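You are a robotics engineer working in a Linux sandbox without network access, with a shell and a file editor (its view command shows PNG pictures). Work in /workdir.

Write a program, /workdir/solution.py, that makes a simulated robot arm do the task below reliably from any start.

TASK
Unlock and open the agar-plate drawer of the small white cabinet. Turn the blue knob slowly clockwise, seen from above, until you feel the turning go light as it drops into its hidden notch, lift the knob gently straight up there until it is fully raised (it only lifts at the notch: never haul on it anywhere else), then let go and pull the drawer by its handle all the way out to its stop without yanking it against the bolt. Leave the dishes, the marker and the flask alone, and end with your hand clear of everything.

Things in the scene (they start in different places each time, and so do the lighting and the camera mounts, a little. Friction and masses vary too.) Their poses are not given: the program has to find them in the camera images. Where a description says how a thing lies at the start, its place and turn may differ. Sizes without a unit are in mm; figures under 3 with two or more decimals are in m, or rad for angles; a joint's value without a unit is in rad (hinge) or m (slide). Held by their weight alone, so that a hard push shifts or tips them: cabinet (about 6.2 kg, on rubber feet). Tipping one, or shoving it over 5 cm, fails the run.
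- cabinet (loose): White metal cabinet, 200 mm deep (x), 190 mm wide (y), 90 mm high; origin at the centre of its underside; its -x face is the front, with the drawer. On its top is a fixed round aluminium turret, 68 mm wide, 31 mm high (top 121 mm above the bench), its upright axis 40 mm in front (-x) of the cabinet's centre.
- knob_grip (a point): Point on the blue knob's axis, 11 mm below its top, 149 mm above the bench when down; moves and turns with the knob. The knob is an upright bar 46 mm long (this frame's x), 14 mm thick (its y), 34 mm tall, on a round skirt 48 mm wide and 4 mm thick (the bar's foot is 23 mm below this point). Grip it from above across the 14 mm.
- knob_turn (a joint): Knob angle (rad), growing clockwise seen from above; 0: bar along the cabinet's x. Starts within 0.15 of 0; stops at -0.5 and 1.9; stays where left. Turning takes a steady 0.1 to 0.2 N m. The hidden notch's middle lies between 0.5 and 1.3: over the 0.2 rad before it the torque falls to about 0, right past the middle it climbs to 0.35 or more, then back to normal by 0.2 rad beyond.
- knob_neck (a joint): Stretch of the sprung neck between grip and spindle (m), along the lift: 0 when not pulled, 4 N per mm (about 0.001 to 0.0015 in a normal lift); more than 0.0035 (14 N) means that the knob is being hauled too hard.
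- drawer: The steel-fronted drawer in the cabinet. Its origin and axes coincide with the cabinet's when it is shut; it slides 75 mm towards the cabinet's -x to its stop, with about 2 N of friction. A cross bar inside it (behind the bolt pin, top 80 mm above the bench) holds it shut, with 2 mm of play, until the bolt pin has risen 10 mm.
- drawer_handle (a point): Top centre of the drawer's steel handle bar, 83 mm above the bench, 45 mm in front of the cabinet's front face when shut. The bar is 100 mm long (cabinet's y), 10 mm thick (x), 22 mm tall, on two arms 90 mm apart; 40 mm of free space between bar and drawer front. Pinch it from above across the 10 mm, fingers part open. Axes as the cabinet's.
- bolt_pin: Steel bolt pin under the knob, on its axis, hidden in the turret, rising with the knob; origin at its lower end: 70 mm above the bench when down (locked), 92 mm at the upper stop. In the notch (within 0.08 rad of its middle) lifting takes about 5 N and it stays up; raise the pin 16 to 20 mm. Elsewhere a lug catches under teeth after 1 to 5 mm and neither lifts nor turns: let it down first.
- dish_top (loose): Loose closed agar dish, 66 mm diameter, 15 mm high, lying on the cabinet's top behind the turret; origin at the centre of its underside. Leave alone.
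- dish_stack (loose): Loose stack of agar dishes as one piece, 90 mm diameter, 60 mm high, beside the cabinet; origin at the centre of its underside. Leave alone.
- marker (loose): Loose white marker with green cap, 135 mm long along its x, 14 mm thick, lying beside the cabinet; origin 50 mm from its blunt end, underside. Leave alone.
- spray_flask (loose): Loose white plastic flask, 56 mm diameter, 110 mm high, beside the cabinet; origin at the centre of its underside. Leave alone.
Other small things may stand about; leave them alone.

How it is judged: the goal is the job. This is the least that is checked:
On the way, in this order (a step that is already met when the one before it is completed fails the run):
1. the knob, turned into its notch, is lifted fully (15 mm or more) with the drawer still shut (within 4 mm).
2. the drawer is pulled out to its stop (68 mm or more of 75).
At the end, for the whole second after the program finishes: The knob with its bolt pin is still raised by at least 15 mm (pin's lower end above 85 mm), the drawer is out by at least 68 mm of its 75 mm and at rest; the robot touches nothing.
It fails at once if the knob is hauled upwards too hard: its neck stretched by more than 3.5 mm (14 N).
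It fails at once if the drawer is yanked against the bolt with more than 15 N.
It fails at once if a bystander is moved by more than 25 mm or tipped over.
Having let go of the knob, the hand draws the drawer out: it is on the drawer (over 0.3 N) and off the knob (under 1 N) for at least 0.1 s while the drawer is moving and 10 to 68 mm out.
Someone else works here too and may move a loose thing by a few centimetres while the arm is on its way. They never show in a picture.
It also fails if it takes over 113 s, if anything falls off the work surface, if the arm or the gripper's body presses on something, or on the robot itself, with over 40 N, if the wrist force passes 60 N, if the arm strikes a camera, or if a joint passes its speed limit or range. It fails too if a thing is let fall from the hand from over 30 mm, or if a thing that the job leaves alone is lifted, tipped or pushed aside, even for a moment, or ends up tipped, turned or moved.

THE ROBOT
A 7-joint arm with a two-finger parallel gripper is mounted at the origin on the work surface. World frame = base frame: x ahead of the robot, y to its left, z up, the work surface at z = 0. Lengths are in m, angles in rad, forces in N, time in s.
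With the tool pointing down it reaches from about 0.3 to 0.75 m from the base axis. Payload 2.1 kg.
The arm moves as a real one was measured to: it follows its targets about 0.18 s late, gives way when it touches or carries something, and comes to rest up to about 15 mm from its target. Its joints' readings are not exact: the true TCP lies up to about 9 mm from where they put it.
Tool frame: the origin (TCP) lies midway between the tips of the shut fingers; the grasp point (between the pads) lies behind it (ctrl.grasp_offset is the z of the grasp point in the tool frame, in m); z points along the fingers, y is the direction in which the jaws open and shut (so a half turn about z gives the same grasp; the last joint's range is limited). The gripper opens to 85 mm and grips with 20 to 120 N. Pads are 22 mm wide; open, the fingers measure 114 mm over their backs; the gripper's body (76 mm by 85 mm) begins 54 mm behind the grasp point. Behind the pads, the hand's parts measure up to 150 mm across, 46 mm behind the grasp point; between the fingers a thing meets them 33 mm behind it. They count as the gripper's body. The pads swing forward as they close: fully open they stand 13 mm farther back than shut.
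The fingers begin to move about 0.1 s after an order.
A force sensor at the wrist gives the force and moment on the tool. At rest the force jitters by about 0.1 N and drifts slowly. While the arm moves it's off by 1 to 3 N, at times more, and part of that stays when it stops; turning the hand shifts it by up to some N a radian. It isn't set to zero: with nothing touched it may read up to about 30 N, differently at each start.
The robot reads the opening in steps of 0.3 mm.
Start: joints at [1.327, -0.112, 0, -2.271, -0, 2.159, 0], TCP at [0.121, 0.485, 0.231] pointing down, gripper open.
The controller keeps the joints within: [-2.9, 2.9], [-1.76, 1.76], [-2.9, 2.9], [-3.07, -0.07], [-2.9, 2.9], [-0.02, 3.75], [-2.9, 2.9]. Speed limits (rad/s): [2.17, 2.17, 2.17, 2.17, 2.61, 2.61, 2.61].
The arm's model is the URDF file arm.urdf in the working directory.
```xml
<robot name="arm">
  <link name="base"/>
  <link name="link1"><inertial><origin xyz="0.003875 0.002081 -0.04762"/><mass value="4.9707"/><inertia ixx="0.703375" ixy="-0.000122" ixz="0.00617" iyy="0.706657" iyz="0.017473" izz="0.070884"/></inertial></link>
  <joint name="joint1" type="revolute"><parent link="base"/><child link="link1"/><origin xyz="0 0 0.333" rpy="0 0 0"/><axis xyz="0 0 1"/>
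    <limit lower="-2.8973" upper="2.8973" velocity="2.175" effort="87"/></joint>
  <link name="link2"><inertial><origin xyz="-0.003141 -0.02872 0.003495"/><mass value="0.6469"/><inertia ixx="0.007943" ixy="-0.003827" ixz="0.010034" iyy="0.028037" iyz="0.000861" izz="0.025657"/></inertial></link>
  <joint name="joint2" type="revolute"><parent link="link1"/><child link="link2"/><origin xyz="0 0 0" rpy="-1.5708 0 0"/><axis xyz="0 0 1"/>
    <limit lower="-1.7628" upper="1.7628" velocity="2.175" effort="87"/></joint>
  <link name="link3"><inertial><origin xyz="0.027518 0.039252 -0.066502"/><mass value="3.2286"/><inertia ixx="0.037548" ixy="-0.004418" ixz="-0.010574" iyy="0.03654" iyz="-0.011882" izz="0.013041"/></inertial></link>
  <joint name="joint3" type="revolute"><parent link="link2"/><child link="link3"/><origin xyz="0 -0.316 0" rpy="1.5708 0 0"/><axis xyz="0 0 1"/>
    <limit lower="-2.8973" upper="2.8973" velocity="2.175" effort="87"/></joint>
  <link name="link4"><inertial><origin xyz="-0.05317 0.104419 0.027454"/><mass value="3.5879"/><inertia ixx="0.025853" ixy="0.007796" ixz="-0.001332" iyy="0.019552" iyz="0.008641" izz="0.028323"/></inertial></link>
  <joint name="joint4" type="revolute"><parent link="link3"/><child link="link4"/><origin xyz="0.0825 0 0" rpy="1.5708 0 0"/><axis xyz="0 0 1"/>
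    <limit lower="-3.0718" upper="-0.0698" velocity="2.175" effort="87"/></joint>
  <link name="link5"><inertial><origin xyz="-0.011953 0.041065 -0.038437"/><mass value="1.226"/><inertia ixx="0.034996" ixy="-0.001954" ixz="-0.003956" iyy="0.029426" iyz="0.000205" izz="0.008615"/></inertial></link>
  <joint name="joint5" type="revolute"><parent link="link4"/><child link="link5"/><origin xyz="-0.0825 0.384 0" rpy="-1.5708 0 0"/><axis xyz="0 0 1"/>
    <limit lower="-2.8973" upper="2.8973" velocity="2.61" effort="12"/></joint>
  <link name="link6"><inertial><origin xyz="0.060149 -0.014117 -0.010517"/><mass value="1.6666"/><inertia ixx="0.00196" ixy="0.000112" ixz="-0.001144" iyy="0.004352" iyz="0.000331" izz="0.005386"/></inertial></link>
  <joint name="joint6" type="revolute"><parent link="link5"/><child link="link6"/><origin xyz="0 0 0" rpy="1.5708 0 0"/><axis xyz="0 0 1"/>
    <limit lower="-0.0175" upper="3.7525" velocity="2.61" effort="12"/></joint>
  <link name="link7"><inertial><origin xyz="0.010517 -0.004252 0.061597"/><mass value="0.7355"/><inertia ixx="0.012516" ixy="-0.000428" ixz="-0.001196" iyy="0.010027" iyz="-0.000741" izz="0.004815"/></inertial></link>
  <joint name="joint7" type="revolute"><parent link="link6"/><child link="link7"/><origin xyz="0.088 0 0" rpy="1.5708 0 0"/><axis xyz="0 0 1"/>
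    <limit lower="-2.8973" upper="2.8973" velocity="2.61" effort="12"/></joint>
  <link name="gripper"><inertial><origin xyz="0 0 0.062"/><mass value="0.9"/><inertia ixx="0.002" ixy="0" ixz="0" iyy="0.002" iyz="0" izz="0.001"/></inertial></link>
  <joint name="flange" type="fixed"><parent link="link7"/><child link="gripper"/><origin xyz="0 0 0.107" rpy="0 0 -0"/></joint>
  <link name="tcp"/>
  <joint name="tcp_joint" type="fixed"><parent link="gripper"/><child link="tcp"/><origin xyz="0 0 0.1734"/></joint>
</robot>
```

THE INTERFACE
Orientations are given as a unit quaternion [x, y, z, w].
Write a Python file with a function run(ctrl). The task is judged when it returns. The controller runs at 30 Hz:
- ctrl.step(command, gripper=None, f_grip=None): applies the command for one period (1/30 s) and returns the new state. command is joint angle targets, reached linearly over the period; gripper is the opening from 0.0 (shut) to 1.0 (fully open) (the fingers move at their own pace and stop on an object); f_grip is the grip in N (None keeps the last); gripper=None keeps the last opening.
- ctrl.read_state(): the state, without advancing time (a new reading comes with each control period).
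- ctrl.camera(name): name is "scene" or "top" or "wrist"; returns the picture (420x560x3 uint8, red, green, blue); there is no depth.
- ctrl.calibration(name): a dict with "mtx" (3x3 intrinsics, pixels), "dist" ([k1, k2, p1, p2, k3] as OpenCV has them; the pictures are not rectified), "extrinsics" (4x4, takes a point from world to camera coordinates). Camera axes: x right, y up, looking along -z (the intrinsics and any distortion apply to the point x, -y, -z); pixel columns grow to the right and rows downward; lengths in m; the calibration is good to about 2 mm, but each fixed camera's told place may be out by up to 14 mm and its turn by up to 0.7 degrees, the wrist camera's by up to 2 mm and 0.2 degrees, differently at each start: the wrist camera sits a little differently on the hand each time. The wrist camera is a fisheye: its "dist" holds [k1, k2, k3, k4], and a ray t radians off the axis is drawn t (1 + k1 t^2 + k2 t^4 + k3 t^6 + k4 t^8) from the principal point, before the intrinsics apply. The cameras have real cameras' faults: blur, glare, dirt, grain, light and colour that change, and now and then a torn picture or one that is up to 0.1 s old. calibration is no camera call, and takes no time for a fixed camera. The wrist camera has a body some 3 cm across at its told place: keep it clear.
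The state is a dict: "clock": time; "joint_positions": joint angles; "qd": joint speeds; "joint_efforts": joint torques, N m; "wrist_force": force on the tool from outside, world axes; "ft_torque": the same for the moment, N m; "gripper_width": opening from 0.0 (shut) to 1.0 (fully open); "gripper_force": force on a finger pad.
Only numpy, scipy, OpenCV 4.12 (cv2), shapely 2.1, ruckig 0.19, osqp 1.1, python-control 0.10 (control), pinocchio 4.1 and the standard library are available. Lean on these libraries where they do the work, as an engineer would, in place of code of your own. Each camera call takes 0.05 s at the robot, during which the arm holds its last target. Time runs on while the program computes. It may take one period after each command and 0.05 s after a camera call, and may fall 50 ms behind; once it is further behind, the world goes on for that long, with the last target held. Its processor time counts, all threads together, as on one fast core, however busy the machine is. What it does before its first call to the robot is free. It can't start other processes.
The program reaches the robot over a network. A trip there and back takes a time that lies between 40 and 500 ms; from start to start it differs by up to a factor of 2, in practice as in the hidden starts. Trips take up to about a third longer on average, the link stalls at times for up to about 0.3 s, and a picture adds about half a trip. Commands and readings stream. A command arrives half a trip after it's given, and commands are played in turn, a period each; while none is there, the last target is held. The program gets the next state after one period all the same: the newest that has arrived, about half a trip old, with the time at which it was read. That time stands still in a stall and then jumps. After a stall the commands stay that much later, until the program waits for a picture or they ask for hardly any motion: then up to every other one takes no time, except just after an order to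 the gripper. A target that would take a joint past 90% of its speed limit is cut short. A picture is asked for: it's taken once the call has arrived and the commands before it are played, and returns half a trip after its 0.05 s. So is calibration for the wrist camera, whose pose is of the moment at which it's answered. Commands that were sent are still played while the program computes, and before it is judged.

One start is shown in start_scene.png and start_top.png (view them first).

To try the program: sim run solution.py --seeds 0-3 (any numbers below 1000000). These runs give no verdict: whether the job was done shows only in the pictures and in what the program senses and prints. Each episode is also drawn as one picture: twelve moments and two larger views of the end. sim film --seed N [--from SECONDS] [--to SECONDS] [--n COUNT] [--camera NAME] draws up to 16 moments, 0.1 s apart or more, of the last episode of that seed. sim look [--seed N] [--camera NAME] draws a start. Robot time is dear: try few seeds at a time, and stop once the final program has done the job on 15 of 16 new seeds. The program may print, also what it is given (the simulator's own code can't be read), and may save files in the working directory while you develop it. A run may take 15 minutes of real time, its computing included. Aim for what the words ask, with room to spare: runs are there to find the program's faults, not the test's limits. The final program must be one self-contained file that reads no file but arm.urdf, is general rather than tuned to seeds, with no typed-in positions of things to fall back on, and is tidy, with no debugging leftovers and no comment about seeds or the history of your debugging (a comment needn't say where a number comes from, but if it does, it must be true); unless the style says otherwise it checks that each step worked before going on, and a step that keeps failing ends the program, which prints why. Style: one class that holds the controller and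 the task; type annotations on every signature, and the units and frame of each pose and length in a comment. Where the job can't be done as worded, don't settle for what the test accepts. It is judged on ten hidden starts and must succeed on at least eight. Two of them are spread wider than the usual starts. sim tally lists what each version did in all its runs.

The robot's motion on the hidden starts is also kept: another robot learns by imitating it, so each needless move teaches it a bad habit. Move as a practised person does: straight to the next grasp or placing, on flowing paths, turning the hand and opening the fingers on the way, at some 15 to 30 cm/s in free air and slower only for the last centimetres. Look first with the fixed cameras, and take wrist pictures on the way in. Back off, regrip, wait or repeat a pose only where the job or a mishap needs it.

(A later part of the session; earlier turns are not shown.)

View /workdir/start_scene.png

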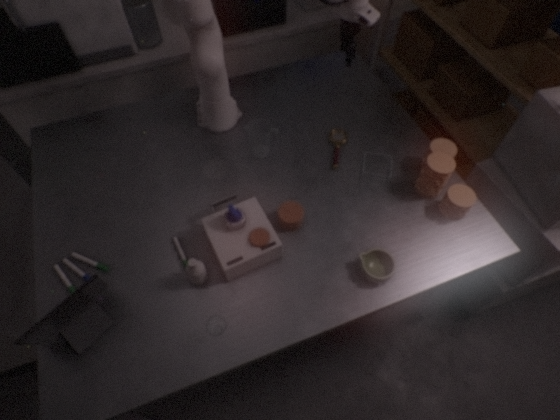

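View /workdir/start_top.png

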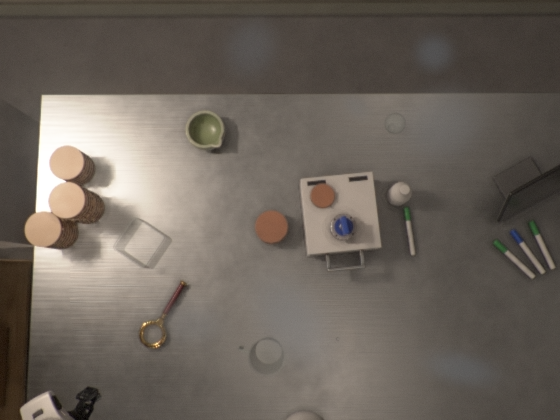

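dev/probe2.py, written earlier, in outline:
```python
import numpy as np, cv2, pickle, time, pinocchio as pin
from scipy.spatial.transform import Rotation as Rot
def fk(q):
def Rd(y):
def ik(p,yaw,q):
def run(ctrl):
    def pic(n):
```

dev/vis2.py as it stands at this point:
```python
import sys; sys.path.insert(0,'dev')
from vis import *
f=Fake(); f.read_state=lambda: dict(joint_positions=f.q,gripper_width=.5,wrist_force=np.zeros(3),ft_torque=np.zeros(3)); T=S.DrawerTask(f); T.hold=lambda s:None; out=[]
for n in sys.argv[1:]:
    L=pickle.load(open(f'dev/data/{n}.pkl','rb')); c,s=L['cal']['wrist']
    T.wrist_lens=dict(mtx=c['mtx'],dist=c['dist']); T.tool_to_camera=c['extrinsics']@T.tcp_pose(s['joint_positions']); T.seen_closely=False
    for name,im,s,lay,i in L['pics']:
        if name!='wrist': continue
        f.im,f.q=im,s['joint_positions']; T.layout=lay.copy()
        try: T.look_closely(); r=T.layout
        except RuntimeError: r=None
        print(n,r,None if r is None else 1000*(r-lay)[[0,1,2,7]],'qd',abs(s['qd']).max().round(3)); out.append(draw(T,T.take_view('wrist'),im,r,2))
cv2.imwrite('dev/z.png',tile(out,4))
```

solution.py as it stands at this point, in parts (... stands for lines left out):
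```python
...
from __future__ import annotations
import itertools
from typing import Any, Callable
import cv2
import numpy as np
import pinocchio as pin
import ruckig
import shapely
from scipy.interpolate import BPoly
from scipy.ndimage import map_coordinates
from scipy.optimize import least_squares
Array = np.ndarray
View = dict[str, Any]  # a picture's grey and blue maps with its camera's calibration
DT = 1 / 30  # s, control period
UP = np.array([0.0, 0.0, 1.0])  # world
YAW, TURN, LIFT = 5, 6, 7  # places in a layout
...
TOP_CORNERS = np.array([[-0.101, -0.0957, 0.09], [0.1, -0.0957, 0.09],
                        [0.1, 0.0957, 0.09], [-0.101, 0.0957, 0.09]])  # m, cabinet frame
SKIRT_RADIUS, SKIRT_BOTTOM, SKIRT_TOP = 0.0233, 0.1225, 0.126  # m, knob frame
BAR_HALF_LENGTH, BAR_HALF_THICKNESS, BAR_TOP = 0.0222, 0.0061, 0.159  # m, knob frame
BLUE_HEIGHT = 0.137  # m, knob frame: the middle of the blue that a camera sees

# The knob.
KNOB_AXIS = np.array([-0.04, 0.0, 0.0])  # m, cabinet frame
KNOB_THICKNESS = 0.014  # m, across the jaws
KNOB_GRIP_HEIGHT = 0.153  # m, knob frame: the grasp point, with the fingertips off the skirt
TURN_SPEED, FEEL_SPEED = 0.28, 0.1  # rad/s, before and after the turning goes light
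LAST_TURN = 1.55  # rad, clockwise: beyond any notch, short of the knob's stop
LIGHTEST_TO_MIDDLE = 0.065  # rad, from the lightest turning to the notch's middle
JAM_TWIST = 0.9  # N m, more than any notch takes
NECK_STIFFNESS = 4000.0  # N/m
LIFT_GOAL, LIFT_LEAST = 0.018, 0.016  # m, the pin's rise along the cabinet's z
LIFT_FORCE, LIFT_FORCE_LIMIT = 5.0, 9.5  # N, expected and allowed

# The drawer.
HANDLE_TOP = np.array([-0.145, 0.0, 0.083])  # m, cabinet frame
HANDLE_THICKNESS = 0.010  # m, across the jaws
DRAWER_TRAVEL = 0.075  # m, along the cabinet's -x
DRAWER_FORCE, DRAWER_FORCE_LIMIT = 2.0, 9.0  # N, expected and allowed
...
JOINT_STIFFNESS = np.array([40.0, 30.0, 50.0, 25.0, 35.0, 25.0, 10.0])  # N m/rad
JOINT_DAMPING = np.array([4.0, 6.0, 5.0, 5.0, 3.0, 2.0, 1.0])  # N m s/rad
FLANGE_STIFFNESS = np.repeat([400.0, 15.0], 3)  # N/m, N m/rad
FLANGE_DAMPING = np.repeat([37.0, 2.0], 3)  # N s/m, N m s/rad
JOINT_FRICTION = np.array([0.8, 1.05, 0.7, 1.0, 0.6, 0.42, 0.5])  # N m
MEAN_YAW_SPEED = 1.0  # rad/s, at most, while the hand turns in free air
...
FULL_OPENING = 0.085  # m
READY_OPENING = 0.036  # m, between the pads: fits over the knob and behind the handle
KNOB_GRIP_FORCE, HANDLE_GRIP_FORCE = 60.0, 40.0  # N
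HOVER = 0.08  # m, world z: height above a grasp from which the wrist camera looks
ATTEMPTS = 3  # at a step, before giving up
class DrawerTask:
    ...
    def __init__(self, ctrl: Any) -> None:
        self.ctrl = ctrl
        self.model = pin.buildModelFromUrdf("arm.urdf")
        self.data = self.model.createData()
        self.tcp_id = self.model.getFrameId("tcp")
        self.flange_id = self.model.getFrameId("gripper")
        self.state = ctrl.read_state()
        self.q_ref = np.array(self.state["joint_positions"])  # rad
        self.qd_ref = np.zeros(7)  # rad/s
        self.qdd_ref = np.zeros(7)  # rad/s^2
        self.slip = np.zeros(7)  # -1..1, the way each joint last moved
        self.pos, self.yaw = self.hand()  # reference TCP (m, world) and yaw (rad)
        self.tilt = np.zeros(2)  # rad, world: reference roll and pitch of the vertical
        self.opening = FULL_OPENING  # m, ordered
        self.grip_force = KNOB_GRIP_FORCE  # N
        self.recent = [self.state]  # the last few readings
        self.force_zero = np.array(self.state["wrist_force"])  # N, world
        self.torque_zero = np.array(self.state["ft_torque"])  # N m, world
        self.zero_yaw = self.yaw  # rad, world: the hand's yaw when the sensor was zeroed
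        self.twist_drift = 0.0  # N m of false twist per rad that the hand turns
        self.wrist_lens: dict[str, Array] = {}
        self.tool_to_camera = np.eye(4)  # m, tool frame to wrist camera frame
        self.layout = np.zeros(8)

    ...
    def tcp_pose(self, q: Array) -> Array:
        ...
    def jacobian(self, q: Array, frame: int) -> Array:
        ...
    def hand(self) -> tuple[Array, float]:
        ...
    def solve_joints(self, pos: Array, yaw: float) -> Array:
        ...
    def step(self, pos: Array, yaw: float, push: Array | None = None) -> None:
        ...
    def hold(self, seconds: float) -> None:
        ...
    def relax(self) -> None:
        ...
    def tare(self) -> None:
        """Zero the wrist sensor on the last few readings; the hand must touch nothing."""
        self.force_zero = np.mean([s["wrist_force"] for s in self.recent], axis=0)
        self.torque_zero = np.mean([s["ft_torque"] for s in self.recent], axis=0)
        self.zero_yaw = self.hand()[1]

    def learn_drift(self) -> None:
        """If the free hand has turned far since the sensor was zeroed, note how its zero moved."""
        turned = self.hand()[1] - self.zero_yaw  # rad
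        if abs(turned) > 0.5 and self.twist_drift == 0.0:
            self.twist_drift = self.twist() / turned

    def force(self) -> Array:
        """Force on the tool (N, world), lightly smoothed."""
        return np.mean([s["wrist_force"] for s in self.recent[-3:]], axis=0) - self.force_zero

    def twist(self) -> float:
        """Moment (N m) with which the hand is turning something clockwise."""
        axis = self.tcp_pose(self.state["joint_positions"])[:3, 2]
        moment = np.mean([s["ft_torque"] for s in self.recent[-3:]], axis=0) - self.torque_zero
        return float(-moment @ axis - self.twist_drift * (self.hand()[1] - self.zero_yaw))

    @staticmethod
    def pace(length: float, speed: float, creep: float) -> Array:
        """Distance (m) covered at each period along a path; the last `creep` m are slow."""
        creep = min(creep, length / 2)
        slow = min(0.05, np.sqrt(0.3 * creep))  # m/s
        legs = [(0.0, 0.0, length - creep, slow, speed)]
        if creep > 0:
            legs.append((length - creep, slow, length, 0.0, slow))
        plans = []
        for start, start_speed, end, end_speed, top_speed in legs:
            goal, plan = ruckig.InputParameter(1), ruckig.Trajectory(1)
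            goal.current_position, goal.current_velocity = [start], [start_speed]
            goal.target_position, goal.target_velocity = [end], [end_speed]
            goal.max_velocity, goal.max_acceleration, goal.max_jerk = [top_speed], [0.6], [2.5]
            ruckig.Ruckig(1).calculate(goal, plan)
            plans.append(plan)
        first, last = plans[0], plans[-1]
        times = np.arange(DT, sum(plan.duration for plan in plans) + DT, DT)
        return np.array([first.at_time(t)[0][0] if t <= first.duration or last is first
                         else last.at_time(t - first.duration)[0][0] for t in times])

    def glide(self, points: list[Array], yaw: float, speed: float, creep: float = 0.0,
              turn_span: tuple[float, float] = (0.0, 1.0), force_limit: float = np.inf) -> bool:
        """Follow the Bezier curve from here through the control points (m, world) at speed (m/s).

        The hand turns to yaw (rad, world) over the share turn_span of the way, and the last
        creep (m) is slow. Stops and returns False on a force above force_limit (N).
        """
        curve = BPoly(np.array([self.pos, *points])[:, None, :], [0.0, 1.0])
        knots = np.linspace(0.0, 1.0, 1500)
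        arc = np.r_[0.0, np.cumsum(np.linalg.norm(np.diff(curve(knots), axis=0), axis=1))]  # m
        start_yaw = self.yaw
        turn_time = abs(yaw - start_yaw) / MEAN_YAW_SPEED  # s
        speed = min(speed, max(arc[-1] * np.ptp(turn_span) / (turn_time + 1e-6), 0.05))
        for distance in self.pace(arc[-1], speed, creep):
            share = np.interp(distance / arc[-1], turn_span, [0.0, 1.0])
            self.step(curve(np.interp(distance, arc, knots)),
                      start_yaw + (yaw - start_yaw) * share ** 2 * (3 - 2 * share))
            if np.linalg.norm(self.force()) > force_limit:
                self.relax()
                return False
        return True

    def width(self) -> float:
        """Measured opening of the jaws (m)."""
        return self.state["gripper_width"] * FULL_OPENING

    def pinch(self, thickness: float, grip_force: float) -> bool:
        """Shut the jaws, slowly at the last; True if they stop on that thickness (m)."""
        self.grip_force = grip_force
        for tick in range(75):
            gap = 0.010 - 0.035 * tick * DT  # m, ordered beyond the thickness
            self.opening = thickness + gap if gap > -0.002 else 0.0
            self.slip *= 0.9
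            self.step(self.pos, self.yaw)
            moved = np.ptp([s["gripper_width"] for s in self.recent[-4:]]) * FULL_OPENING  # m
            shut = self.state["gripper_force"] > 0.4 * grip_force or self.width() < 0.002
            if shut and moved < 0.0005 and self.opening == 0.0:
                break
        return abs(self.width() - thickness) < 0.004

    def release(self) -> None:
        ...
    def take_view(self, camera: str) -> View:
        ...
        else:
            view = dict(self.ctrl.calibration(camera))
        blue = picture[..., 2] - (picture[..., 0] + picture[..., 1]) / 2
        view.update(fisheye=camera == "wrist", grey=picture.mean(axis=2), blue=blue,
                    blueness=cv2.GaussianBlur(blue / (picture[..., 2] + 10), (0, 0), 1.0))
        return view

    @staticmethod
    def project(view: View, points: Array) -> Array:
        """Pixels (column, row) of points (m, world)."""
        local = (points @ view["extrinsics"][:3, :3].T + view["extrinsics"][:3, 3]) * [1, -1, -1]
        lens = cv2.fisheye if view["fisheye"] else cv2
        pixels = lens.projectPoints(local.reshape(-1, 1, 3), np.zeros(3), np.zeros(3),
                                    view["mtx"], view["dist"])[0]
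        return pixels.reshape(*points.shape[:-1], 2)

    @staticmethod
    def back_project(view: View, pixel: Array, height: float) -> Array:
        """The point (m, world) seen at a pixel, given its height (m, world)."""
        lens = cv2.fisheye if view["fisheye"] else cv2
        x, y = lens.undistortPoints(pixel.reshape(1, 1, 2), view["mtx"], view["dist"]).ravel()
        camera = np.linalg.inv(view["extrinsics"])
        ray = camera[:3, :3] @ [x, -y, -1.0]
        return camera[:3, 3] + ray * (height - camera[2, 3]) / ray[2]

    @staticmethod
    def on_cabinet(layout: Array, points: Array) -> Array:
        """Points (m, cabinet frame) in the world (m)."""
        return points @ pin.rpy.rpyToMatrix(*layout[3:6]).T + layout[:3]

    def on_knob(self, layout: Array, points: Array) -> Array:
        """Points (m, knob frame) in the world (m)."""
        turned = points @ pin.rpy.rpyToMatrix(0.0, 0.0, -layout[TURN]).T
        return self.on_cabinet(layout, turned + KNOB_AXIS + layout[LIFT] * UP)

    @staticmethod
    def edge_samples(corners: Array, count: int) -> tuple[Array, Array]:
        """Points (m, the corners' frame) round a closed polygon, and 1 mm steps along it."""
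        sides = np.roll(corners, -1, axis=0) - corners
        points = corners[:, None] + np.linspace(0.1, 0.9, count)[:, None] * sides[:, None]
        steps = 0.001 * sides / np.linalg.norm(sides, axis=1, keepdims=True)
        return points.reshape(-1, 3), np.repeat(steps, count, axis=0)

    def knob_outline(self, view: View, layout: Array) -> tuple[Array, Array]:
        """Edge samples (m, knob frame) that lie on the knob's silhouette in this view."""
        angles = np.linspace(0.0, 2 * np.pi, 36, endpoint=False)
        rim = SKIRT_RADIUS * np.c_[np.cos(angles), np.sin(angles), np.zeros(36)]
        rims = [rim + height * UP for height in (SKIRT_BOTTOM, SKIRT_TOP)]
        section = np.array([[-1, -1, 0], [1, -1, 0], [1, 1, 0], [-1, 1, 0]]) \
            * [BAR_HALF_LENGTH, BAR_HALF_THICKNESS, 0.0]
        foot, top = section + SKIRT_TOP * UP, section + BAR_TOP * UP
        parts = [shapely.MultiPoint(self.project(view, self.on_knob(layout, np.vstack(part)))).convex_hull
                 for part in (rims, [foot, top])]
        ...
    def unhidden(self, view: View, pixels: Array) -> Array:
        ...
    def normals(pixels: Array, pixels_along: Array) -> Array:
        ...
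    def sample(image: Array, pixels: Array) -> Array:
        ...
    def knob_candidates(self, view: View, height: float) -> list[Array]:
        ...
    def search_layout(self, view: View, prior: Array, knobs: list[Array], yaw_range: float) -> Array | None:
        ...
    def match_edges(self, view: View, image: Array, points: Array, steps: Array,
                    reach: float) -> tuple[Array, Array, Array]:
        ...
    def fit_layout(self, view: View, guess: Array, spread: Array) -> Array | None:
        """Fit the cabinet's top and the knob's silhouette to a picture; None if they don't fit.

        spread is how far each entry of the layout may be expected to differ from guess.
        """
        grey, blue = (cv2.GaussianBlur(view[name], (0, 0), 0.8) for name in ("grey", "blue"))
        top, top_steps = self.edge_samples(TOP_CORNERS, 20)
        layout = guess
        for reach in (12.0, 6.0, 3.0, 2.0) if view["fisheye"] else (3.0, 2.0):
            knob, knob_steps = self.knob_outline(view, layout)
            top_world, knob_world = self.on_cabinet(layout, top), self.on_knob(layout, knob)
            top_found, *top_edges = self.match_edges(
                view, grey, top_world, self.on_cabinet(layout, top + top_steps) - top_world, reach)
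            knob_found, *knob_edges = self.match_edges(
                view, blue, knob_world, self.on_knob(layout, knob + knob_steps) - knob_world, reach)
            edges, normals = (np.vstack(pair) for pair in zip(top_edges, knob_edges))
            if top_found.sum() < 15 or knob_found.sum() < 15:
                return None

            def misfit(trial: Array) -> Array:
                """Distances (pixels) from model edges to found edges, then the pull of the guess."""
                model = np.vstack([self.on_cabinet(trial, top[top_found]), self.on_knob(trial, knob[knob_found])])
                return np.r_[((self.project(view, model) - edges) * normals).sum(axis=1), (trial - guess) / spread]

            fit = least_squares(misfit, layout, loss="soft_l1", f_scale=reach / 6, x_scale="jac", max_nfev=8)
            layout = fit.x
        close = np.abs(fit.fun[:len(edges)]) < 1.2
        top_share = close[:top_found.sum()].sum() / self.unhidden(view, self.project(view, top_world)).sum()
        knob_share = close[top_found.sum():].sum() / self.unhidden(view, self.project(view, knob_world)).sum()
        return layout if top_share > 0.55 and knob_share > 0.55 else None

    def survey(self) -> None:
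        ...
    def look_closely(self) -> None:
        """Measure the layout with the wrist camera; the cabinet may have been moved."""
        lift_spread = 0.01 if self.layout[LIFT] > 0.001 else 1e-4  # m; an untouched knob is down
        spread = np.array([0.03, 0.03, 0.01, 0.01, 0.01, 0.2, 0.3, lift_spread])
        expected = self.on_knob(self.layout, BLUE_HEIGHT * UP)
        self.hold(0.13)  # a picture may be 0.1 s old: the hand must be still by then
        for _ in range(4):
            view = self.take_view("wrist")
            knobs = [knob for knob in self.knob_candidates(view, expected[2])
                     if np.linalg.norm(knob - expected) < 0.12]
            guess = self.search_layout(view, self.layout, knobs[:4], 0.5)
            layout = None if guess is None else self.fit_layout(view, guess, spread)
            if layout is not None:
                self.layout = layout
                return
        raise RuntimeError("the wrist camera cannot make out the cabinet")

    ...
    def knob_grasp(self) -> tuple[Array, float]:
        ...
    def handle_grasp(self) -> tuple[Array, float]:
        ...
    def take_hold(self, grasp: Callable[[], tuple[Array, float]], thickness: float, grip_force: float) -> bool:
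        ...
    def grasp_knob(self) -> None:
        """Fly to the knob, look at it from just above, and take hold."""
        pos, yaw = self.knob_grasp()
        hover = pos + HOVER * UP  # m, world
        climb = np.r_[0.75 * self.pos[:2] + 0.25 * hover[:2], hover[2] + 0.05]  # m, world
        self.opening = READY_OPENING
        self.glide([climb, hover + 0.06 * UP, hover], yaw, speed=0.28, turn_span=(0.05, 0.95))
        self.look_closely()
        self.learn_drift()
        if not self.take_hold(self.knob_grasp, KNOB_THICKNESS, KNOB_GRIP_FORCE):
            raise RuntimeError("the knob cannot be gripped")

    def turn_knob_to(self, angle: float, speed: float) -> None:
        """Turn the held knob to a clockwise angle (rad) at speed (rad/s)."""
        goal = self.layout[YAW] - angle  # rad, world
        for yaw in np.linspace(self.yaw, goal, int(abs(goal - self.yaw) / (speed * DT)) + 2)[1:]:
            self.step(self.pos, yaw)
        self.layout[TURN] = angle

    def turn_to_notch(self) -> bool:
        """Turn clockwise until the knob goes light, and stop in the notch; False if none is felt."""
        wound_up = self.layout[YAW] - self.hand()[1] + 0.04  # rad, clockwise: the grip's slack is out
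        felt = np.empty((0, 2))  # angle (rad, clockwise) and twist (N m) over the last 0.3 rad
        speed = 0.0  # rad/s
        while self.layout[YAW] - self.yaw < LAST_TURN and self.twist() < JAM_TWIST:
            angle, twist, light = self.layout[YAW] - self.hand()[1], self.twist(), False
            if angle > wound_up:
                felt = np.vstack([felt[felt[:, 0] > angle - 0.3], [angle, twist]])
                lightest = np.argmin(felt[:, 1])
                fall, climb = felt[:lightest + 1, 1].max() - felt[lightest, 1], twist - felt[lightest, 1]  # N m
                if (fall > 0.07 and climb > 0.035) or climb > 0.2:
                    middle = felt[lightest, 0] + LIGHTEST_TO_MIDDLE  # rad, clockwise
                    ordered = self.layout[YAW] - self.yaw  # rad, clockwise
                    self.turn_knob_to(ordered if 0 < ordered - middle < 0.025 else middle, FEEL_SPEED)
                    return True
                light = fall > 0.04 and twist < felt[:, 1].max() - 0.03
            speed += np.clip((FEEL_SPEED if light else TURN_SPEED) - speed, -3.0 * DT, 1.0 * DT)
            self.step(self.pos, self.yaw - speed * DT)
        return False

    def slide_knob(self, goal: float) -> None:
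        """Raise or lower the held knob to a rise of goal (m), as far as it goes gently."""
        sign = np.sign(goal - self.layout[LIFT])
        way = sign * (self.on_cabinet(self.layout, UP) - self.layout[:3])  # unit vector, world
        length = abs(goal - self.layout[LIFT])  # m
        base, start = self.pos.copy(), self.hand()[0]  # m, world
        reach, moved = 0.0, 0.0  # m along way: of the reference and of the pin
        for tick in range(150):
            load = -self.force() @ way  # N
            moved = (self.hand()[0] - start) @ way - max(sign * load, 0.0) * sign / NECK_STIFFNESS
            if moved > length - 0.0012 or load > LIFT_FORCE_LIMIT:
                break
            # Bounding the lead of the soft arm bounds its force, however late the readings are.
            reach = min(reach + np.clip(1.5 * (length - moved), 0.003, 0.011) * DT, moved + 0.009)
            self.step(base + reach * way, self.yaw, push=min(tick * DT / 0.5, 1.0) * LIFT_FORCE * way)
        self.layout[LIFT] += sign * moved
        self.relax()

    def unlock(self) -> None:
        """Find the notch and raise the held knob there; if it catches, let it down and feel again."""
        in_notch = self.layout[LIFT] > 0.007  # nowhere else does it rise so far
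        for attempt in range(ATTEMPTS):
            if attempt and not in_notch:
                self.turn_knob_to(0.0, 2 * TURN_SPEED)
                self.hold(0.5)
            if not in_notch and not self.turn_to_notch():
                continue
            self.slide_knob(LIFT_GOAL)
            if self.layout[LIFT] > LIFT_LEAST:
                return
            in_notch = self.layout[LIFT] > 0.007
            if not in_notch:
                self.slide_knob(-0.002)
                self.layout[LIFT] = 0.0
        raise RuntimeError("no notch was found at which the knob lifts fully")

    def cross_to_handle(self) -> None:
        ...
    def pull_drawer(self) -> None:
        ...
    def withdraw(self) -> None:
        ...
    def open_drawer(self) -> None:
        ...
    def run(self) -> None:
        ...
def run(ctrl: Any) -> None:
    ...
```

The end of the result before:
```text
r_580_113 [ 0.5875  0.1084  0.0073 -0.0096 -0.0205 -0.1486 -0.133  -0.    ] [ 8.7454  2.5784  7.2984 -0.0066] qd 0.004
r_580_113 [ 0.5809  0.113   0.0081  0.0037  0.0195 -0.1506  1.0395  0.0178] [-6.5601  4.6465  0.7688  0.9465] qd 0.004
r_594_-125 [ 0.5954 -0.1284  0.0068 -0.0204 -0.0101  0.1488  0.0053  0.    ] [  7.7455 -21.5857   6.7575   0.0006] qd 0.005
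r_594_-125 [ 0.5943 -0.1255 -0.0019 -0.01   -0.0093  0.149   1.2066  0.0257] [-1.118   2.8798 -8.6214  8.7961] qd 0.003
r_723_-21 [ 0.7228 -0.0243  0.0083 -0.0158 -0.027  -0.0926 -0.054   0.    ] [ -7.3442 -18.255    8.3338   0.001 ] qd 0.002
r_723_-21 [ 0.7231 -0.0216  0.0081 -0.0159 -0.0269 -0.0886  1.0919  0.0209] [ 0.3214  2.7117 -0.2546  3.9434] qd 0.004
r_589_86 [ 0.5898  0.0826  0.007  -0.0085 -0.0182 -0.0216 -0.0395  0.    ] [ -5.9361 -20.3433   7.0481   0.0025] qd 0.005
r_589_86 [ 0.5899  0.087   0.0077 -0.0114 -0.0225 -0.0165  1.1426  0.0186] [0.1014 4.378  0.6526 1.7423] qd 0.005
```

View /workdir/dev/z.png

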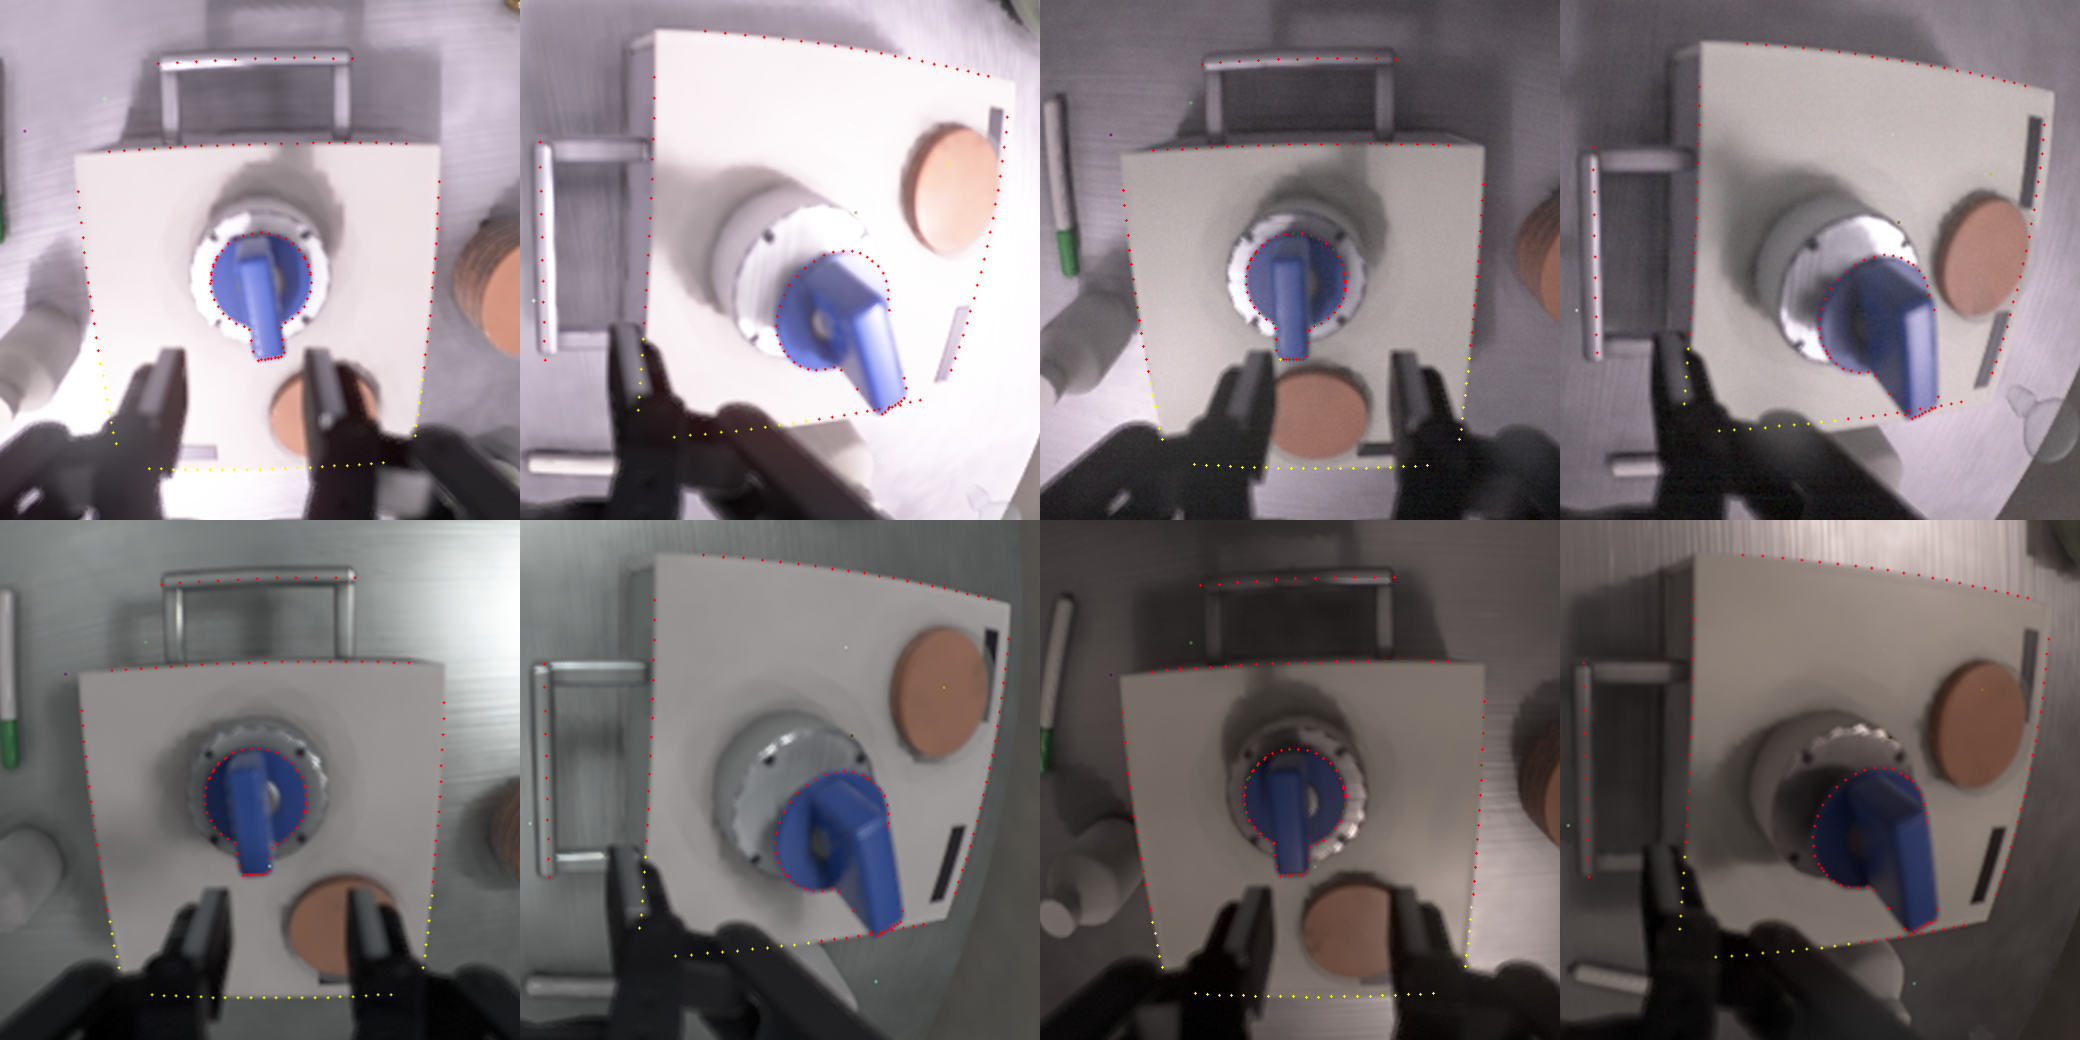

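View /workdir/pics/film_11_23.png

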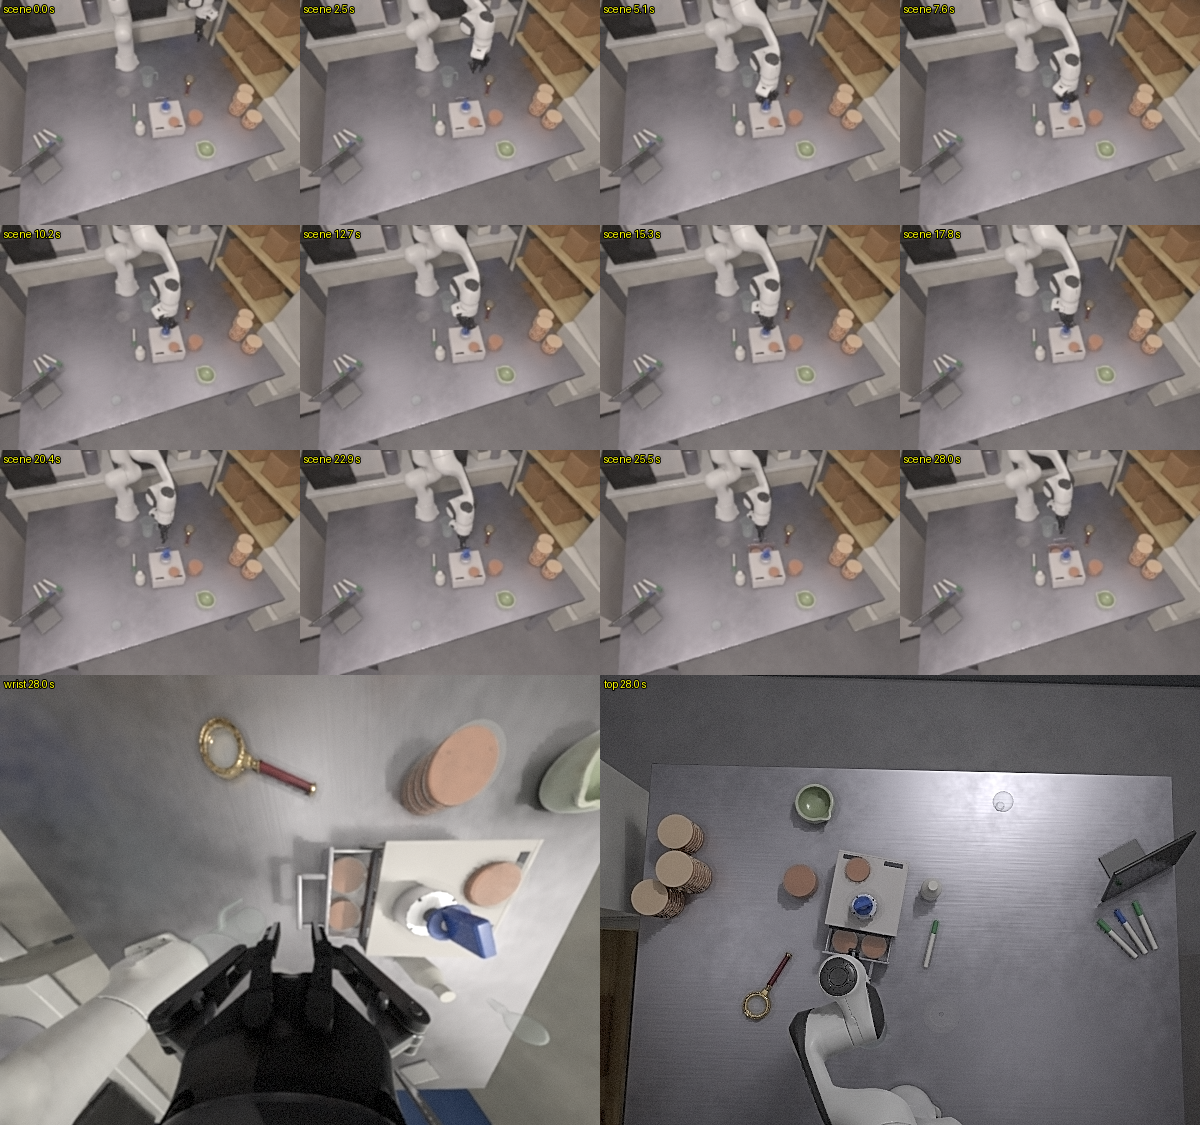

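```bash
cd /workdir; python - <<'E'
s=open('solution.py').read()
def rep(a,b):
    global s
    assert s.count(a)==1,a
    s=s.replace(a,b)
# remove the flight drift
rep('''        self.zero_yaw = self.yaw  # rad, world: the hand's yaw when the sensor was zeroed
        self.twist_drift = 0.0  # N m of false twist per rad that the hand turns
''','')
a=s.index("        self.zero_yaw = self.hand()[1]\n"); b=s.index("    def force(")
s=s[:a]+"\n"+s[b:]
rep('''        moment = np.mean([s["ft_torque"] for s in self.recent[-3:]], axis=0) - self.torque_zero
        return float(-moment @ axis - self.twist_drift * (self.hand()[1] - self.zero_yaw))''','''        return float((self.torque_zero - self.state["ft_torque"]) @ axis)''')
rep("        self.learn_drift()\n","")
a=s.index("    def turn_to_notch("); b=s.index("    def slide_knob(")
s=s[:a]+'''    @staticmethod
    def fit_notch(angles: Array, twists: Array) -> float:
        """The notch's middle (rad, clockwise) that best explains the twists (N m) felt so far.

        The twist is taken as a straight line, for friction and the sensor's drift, plus the
        notch's profile. While no notch is felt, the answer lies well ahead of the last angle.
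        """
        angles, twists, now = angles[angles > angles[-1] - 0.6], twists[angles > angles[-1] - 0.6], angles[-1]
        weights = np.sqrt(np.abs(np.gradient(angles)) / 0.02) / 0.01  # 0.01 N m of noise per 0.02 rad
        middles = now + np.arange(0.3, -0.15, -0.005)
        profiles = np.interp(angles - middles[:, None], NOTCH_ANGLES, NOTCH_TWISTS)
        basis = np.stack(np.broadcast_arrays(1.0, angles - now, profiles), axis=-1) * weights[:, None]
        unexplained = (twists - profiles) * weights
        priors = np.diag([0.01, 0.1 ** -2, 0.15 ** -2])  # on the level, the drift and the notch's strength
        moments = np.einsum("mni,mn->mi", basis, unexplained)
        best = np.linalg.solve(basis.transpose(0, 2, 1) @ basis + priors, moments[..., None])[..., 0]
        costs = (unexplained ** 2).sum(axis=1) - (best * moments).sum(axis=1)
        return float(middles[np.argmin(costs)] if costs.min() < costs[0] - 6.0 else middles[0])

    def turn_to_notch(self) -> bool:
        """Turn clockwise until the knob goes light, and stop in the notch; False if none is felt."""
        angles = [self.layout[YAW] - self.hand()[1] + 0.04]  # rad, clockwise; the grip winds up first
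        twists = [0.0]  # N m
        speed, middle = 0.0, np.inf  # rad/s, rad
        while self.layout[YAW] - self.yaw < LAST_TURN and self.twist() < JAM_TWIST:
            angle = self.layout[YAW] - self.hand()[1]
            if angle > angles[-1] + 0.002:
                angles.append(angle)
                twists.append(self.twist())
                if angle > angles[0] + 0.06:
                    middle = self.fit_notch(np.array(angles[1:]), np.array(twists[1:]))
            if middle - angle < 0.05:
                ordered = self.layout[YAW] - self.yaw  # rad, clockwise
                self.turn_knob_to(ordered if 0 < ordered - middle < 0.025 else middle, FEEL_SPEED)
                return True
            wanted = FEEL_SPEED if middle - angle < 0.22 else TURN_SPEED
            speed += np.clip(wanted - speed, -2.0 * DT, 1.0 * DT)
            self.step(self.pos, self.yaw - speed * DT)
        return False

'''+s[b:]
rep("LIGHTEST_TO_MIDDLE = 0.065  # rad, from the lightest turning to the notch's middle\n",
"""NOTCH_ANGLES = np.array([-0.28, -0.15, -0.075, 0.085, 0.3])  # rad, clockwise from the notch's middle
NOTCH_TWISTS = np.array([0.0, -0.115, -0.21, 0.24, 0.0])  # N m on top of friction, as measured there
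""")
rep("* FULL_OPENING  # m\n            shut","* FULL_OPENING  # m\n            shut")
rep('''        top, top_steps = self.edge_samples(TOP_CORNERS, 20)
''','''        top, top_steps = self.edge_samples(TOP_CORNERS, 20)
        if view["fisheye"]:  # from close by, the dish and the dark strips mask the back edge
            top, top_steps = top[top[:, 0] < 0.09], top_steps[top[:, 0] < 0.09]
''')
rep('''                """Distances (pixels) from model edges to found edges, then the pull of the guess."""''','''                """Distances (pixels) to the found edges, outliers flattened, then the pull of the guess."""''')
rep('''                return np.r_[((self.project(view, model) - edges) * normals).sum(axis=1), (trial - guess) / spread]
''','''                distances = ((self.project(view, model) - edges) * normals).sum(axis=1)
                return np.r_[reach / 4 * np.arcsinh(distances / (reach / 4)), (trial - guess) / spread]
''')
rep('loss="soft_l1", f_scale=reach / 6, ','')
rep("< 1.2\n        top_share","< 0.8\n        top_share")
rep('''        lift_spread = 0.01 if self.layout[LIFT] > 0.001 else 1e-4  # m; an untouched knob is down
        spread = np.array([0.03, 0.03, 0.01, 0.01, 0.01, 0.2, 0.3, lift_spread])
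''','''        if self.layout[LIFT] > 0.001:  # height and tilt are known from the first look
            spread = np.array([0.03, 0.03, 0.0005, 0.002, 0.002, 0.2, 0.3, 0.01])
        else:  # an untouched knob is down
            spread = np.array([0.03, 0.03, 0.01, 0.015, 0.015, 0.2, 0.3, 1e-4])
''')
open('solution.py','w').write(s)
E
cat > dev/replay.py <<'E'
import sys,glob; sys.path.insert(0,'dev'); sys.path.insert(0,'.')
from probe2 import *
import solution as S, matplotlib; matplotlib.use('Agg'); import matplotlib.pyplot as plt
fs=sorted(glob.glob('dev/data/r_*.pkl')); fig,ax=plt.subplots(2,len(fs),figsize=(3.2*len(fs),8))
for j,fn in enumerate(fs):
    G=[g for g in pickle.load(open(fn,'rb'))['log'] if 'turn_to_notch' in g['names']]
    Tm=np.array([fk(g['st']['joint_positions']) for g in G]); tw=np.array([-(g['st']['ft_torque']-g['tz'])@T[:3,2] for g,T in zip(G,Tm)]); ang=G[0]['lay'][5]-np.arctan2(Tm[:,1,0],Tm[:,0,0])
    ax[0,j].plot(ang,tw,'.-',ms=2); ax[0,j].set_title(fn[9:-4]); res=[]
    for drift,scale,crop in ((0,1,0),(.25,1,0),(-.25,1,0),(0,.6,0),(0,1,1)):
        a0=ang[0]+.04 if not crop else res[0][0]-.35+.04
        A=[a0];W=[0];out=[];hit=(np.nan,np.nan); t0=time.process_time()
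        for a,w in zip(ang,tw):
            if a>A[-1]+.002:
                A.append(a);W.append(w*scale+drift*a)
                if a>A[0]+.06:
                    m=S.DrawerTask.fit_notch(np.array(A[1:]),np.array(W[1:])); out.append((a,m-a))
                    if m-a<.05: hit=(m,a); break
        res.append(hit); out=np.array(out)
        if len(out): ax[1,j].plot(*out.T)
    print(fn,np.round(res,3).tolist(),round((time.process_time()-t0)/max(len(out),1)*1e3,2),'ms')
plt.tight_layout(); plt.savefig('dev/p.png',dpi=80)
E
OMP_NUM_THREADS=1 python dev/replay.py; python dev/vis2.py r_580_113 r_594_-125 r_723_-21 r_589_86 r_694_-72 r_671_53
```

View /workdir/dev/p.png

```text
dev/data/r_580_113.pkl [[1.045, 0.995], [1.045, 0.995], [1.045, 0.995], [1.045, 0.995], [1.045, 0.995]] 0.16 ms
dev/data/r_589_86.pkl [[1.166, 1.116], [1.166, 1.116], [1.166, 1.116], [1.166, 1.116], [1.166, 1.116]] 0.14 ms
dev/data/r_590_86.pkl [[1.17, 1.125], [1.17, 1.125], [1.17, 1.125], [1.17, 1.125], [1.17, 1.125]] 0.14 ms
dev/data/r_594_-125.pkl [[1.232, 1.182], [1.232, 1.182], [1.232, 1.182], [1.232, 1.182], [1.232, 1.182]] 0.14 ms
dev/data/r_671_53.pkl [[0.623, 0.573], [0.623, 0.573], [0.623, 0.573], [0.623, 0.573], [0.623, 0.573]] 0.14 ms
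dev/data/r_694_-72.pkl [[0.683, 0.633], [0.683, 0.633], [0.683, 0.633], [0.683, 0.633], [0.683, 0.633]] 0.13 ms
dev/data/r_696_-73.pkl [[0.684, 0.634], [0.684, 0.634], [0.684, 0.634], [0.684, 0.634], [0.684, 0.634]] 0.13 ms
dev/data/r_723_-21.pkl [[1.136, 1.086], [1.136, 1.086], [1.136, 1.086], [1.136, 1.086], [1.136, 1.086]] 0.14 ms
r_580_113 [ 0.5871  0.1086  0.0069 -0.0085 -0.0161 -0.1482 -0.1348 -0.    ] [ 8.3349  2.7916  6.8628 -0.0094] qd 0.004
r_580_113 [ 0.5858  0.1113  0.0076 -0.0091 -0.0209 -0.1485  1.025   0.0212] [-1.6936  2.959   0.2837  4.2597] qd 0.004
r_594_-125 [ 0.5953 -0.1283  0.0067 -0.019  -0.0091  0.1487  0.0015  0.    ] [  7.6263 -21.4814   6.6918  -0.0005] qd 0.005
r_594_-125 [ 0.5938 -0.1268  0.0066 -0.0201 -0.0101  0.1517  1.1963  0.0177] [-1.5384  1.6534 -0.1904  0.874 ] qd 0.003
r_723_-21 [ 0.7223 -0.0243  0.008  -0.0153 -0.0225 -0.0927 -0.0564 -0.    ] [ -7.8251 -18.179    8.0064  -0.003 ] qd 0.002
r_723_-21 [ 0.7231 -0.0216  0.0083 -0.0158 -0.0271 -0.0879  1.092   0.0206] [ 0.3524  2.736  -0.0191  3.7034] qd 0.004
r_589_86 [ 0.5896  0.0826  0.0069 -0.0084 -0.0159 -0.0217 -0.0393  0.    ] [ -6.1887 -20.3443   6.9002   0.0008] qd 0.005
r_589_86 [ 0.5895  0.0871  0.0074 -0.0091 -0.0186 -0.018   1.1405  0.0185] [-0.3242  4.5155  0.3338  1.669 ] qd 0.005
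r_694_-72 [ 0.6957 -0.0731  0.0071 -0.014  -0.0149 -0.1843  0.1501 -0.    ] [23.2492 -9.26    7.0616 -0.0054] qd 0.003
r_694_-72 [ 0.6941 -0.072   0.0076 -0.0152 -0.0195 -0.181   0.6254  0.019 ] [-2.0921  1.2583  0.1913  1.7115] qd 0.003
r_671_53 [ 0.6734  0.0506  0.0087 -0.0157 -0.0246 -0.1869 -0.1285 -0.    ] [ 0.4111 -9.7566  8.7084 -0.0083] qd 0.004
r_671_53 [ 0.6718  0.0534  0.0087 -0.0157 -0.0292 -0.1845  0.6221  0.02  ] [-2.119   2.9595 -0.3317  1.9496] qd 0.007
```

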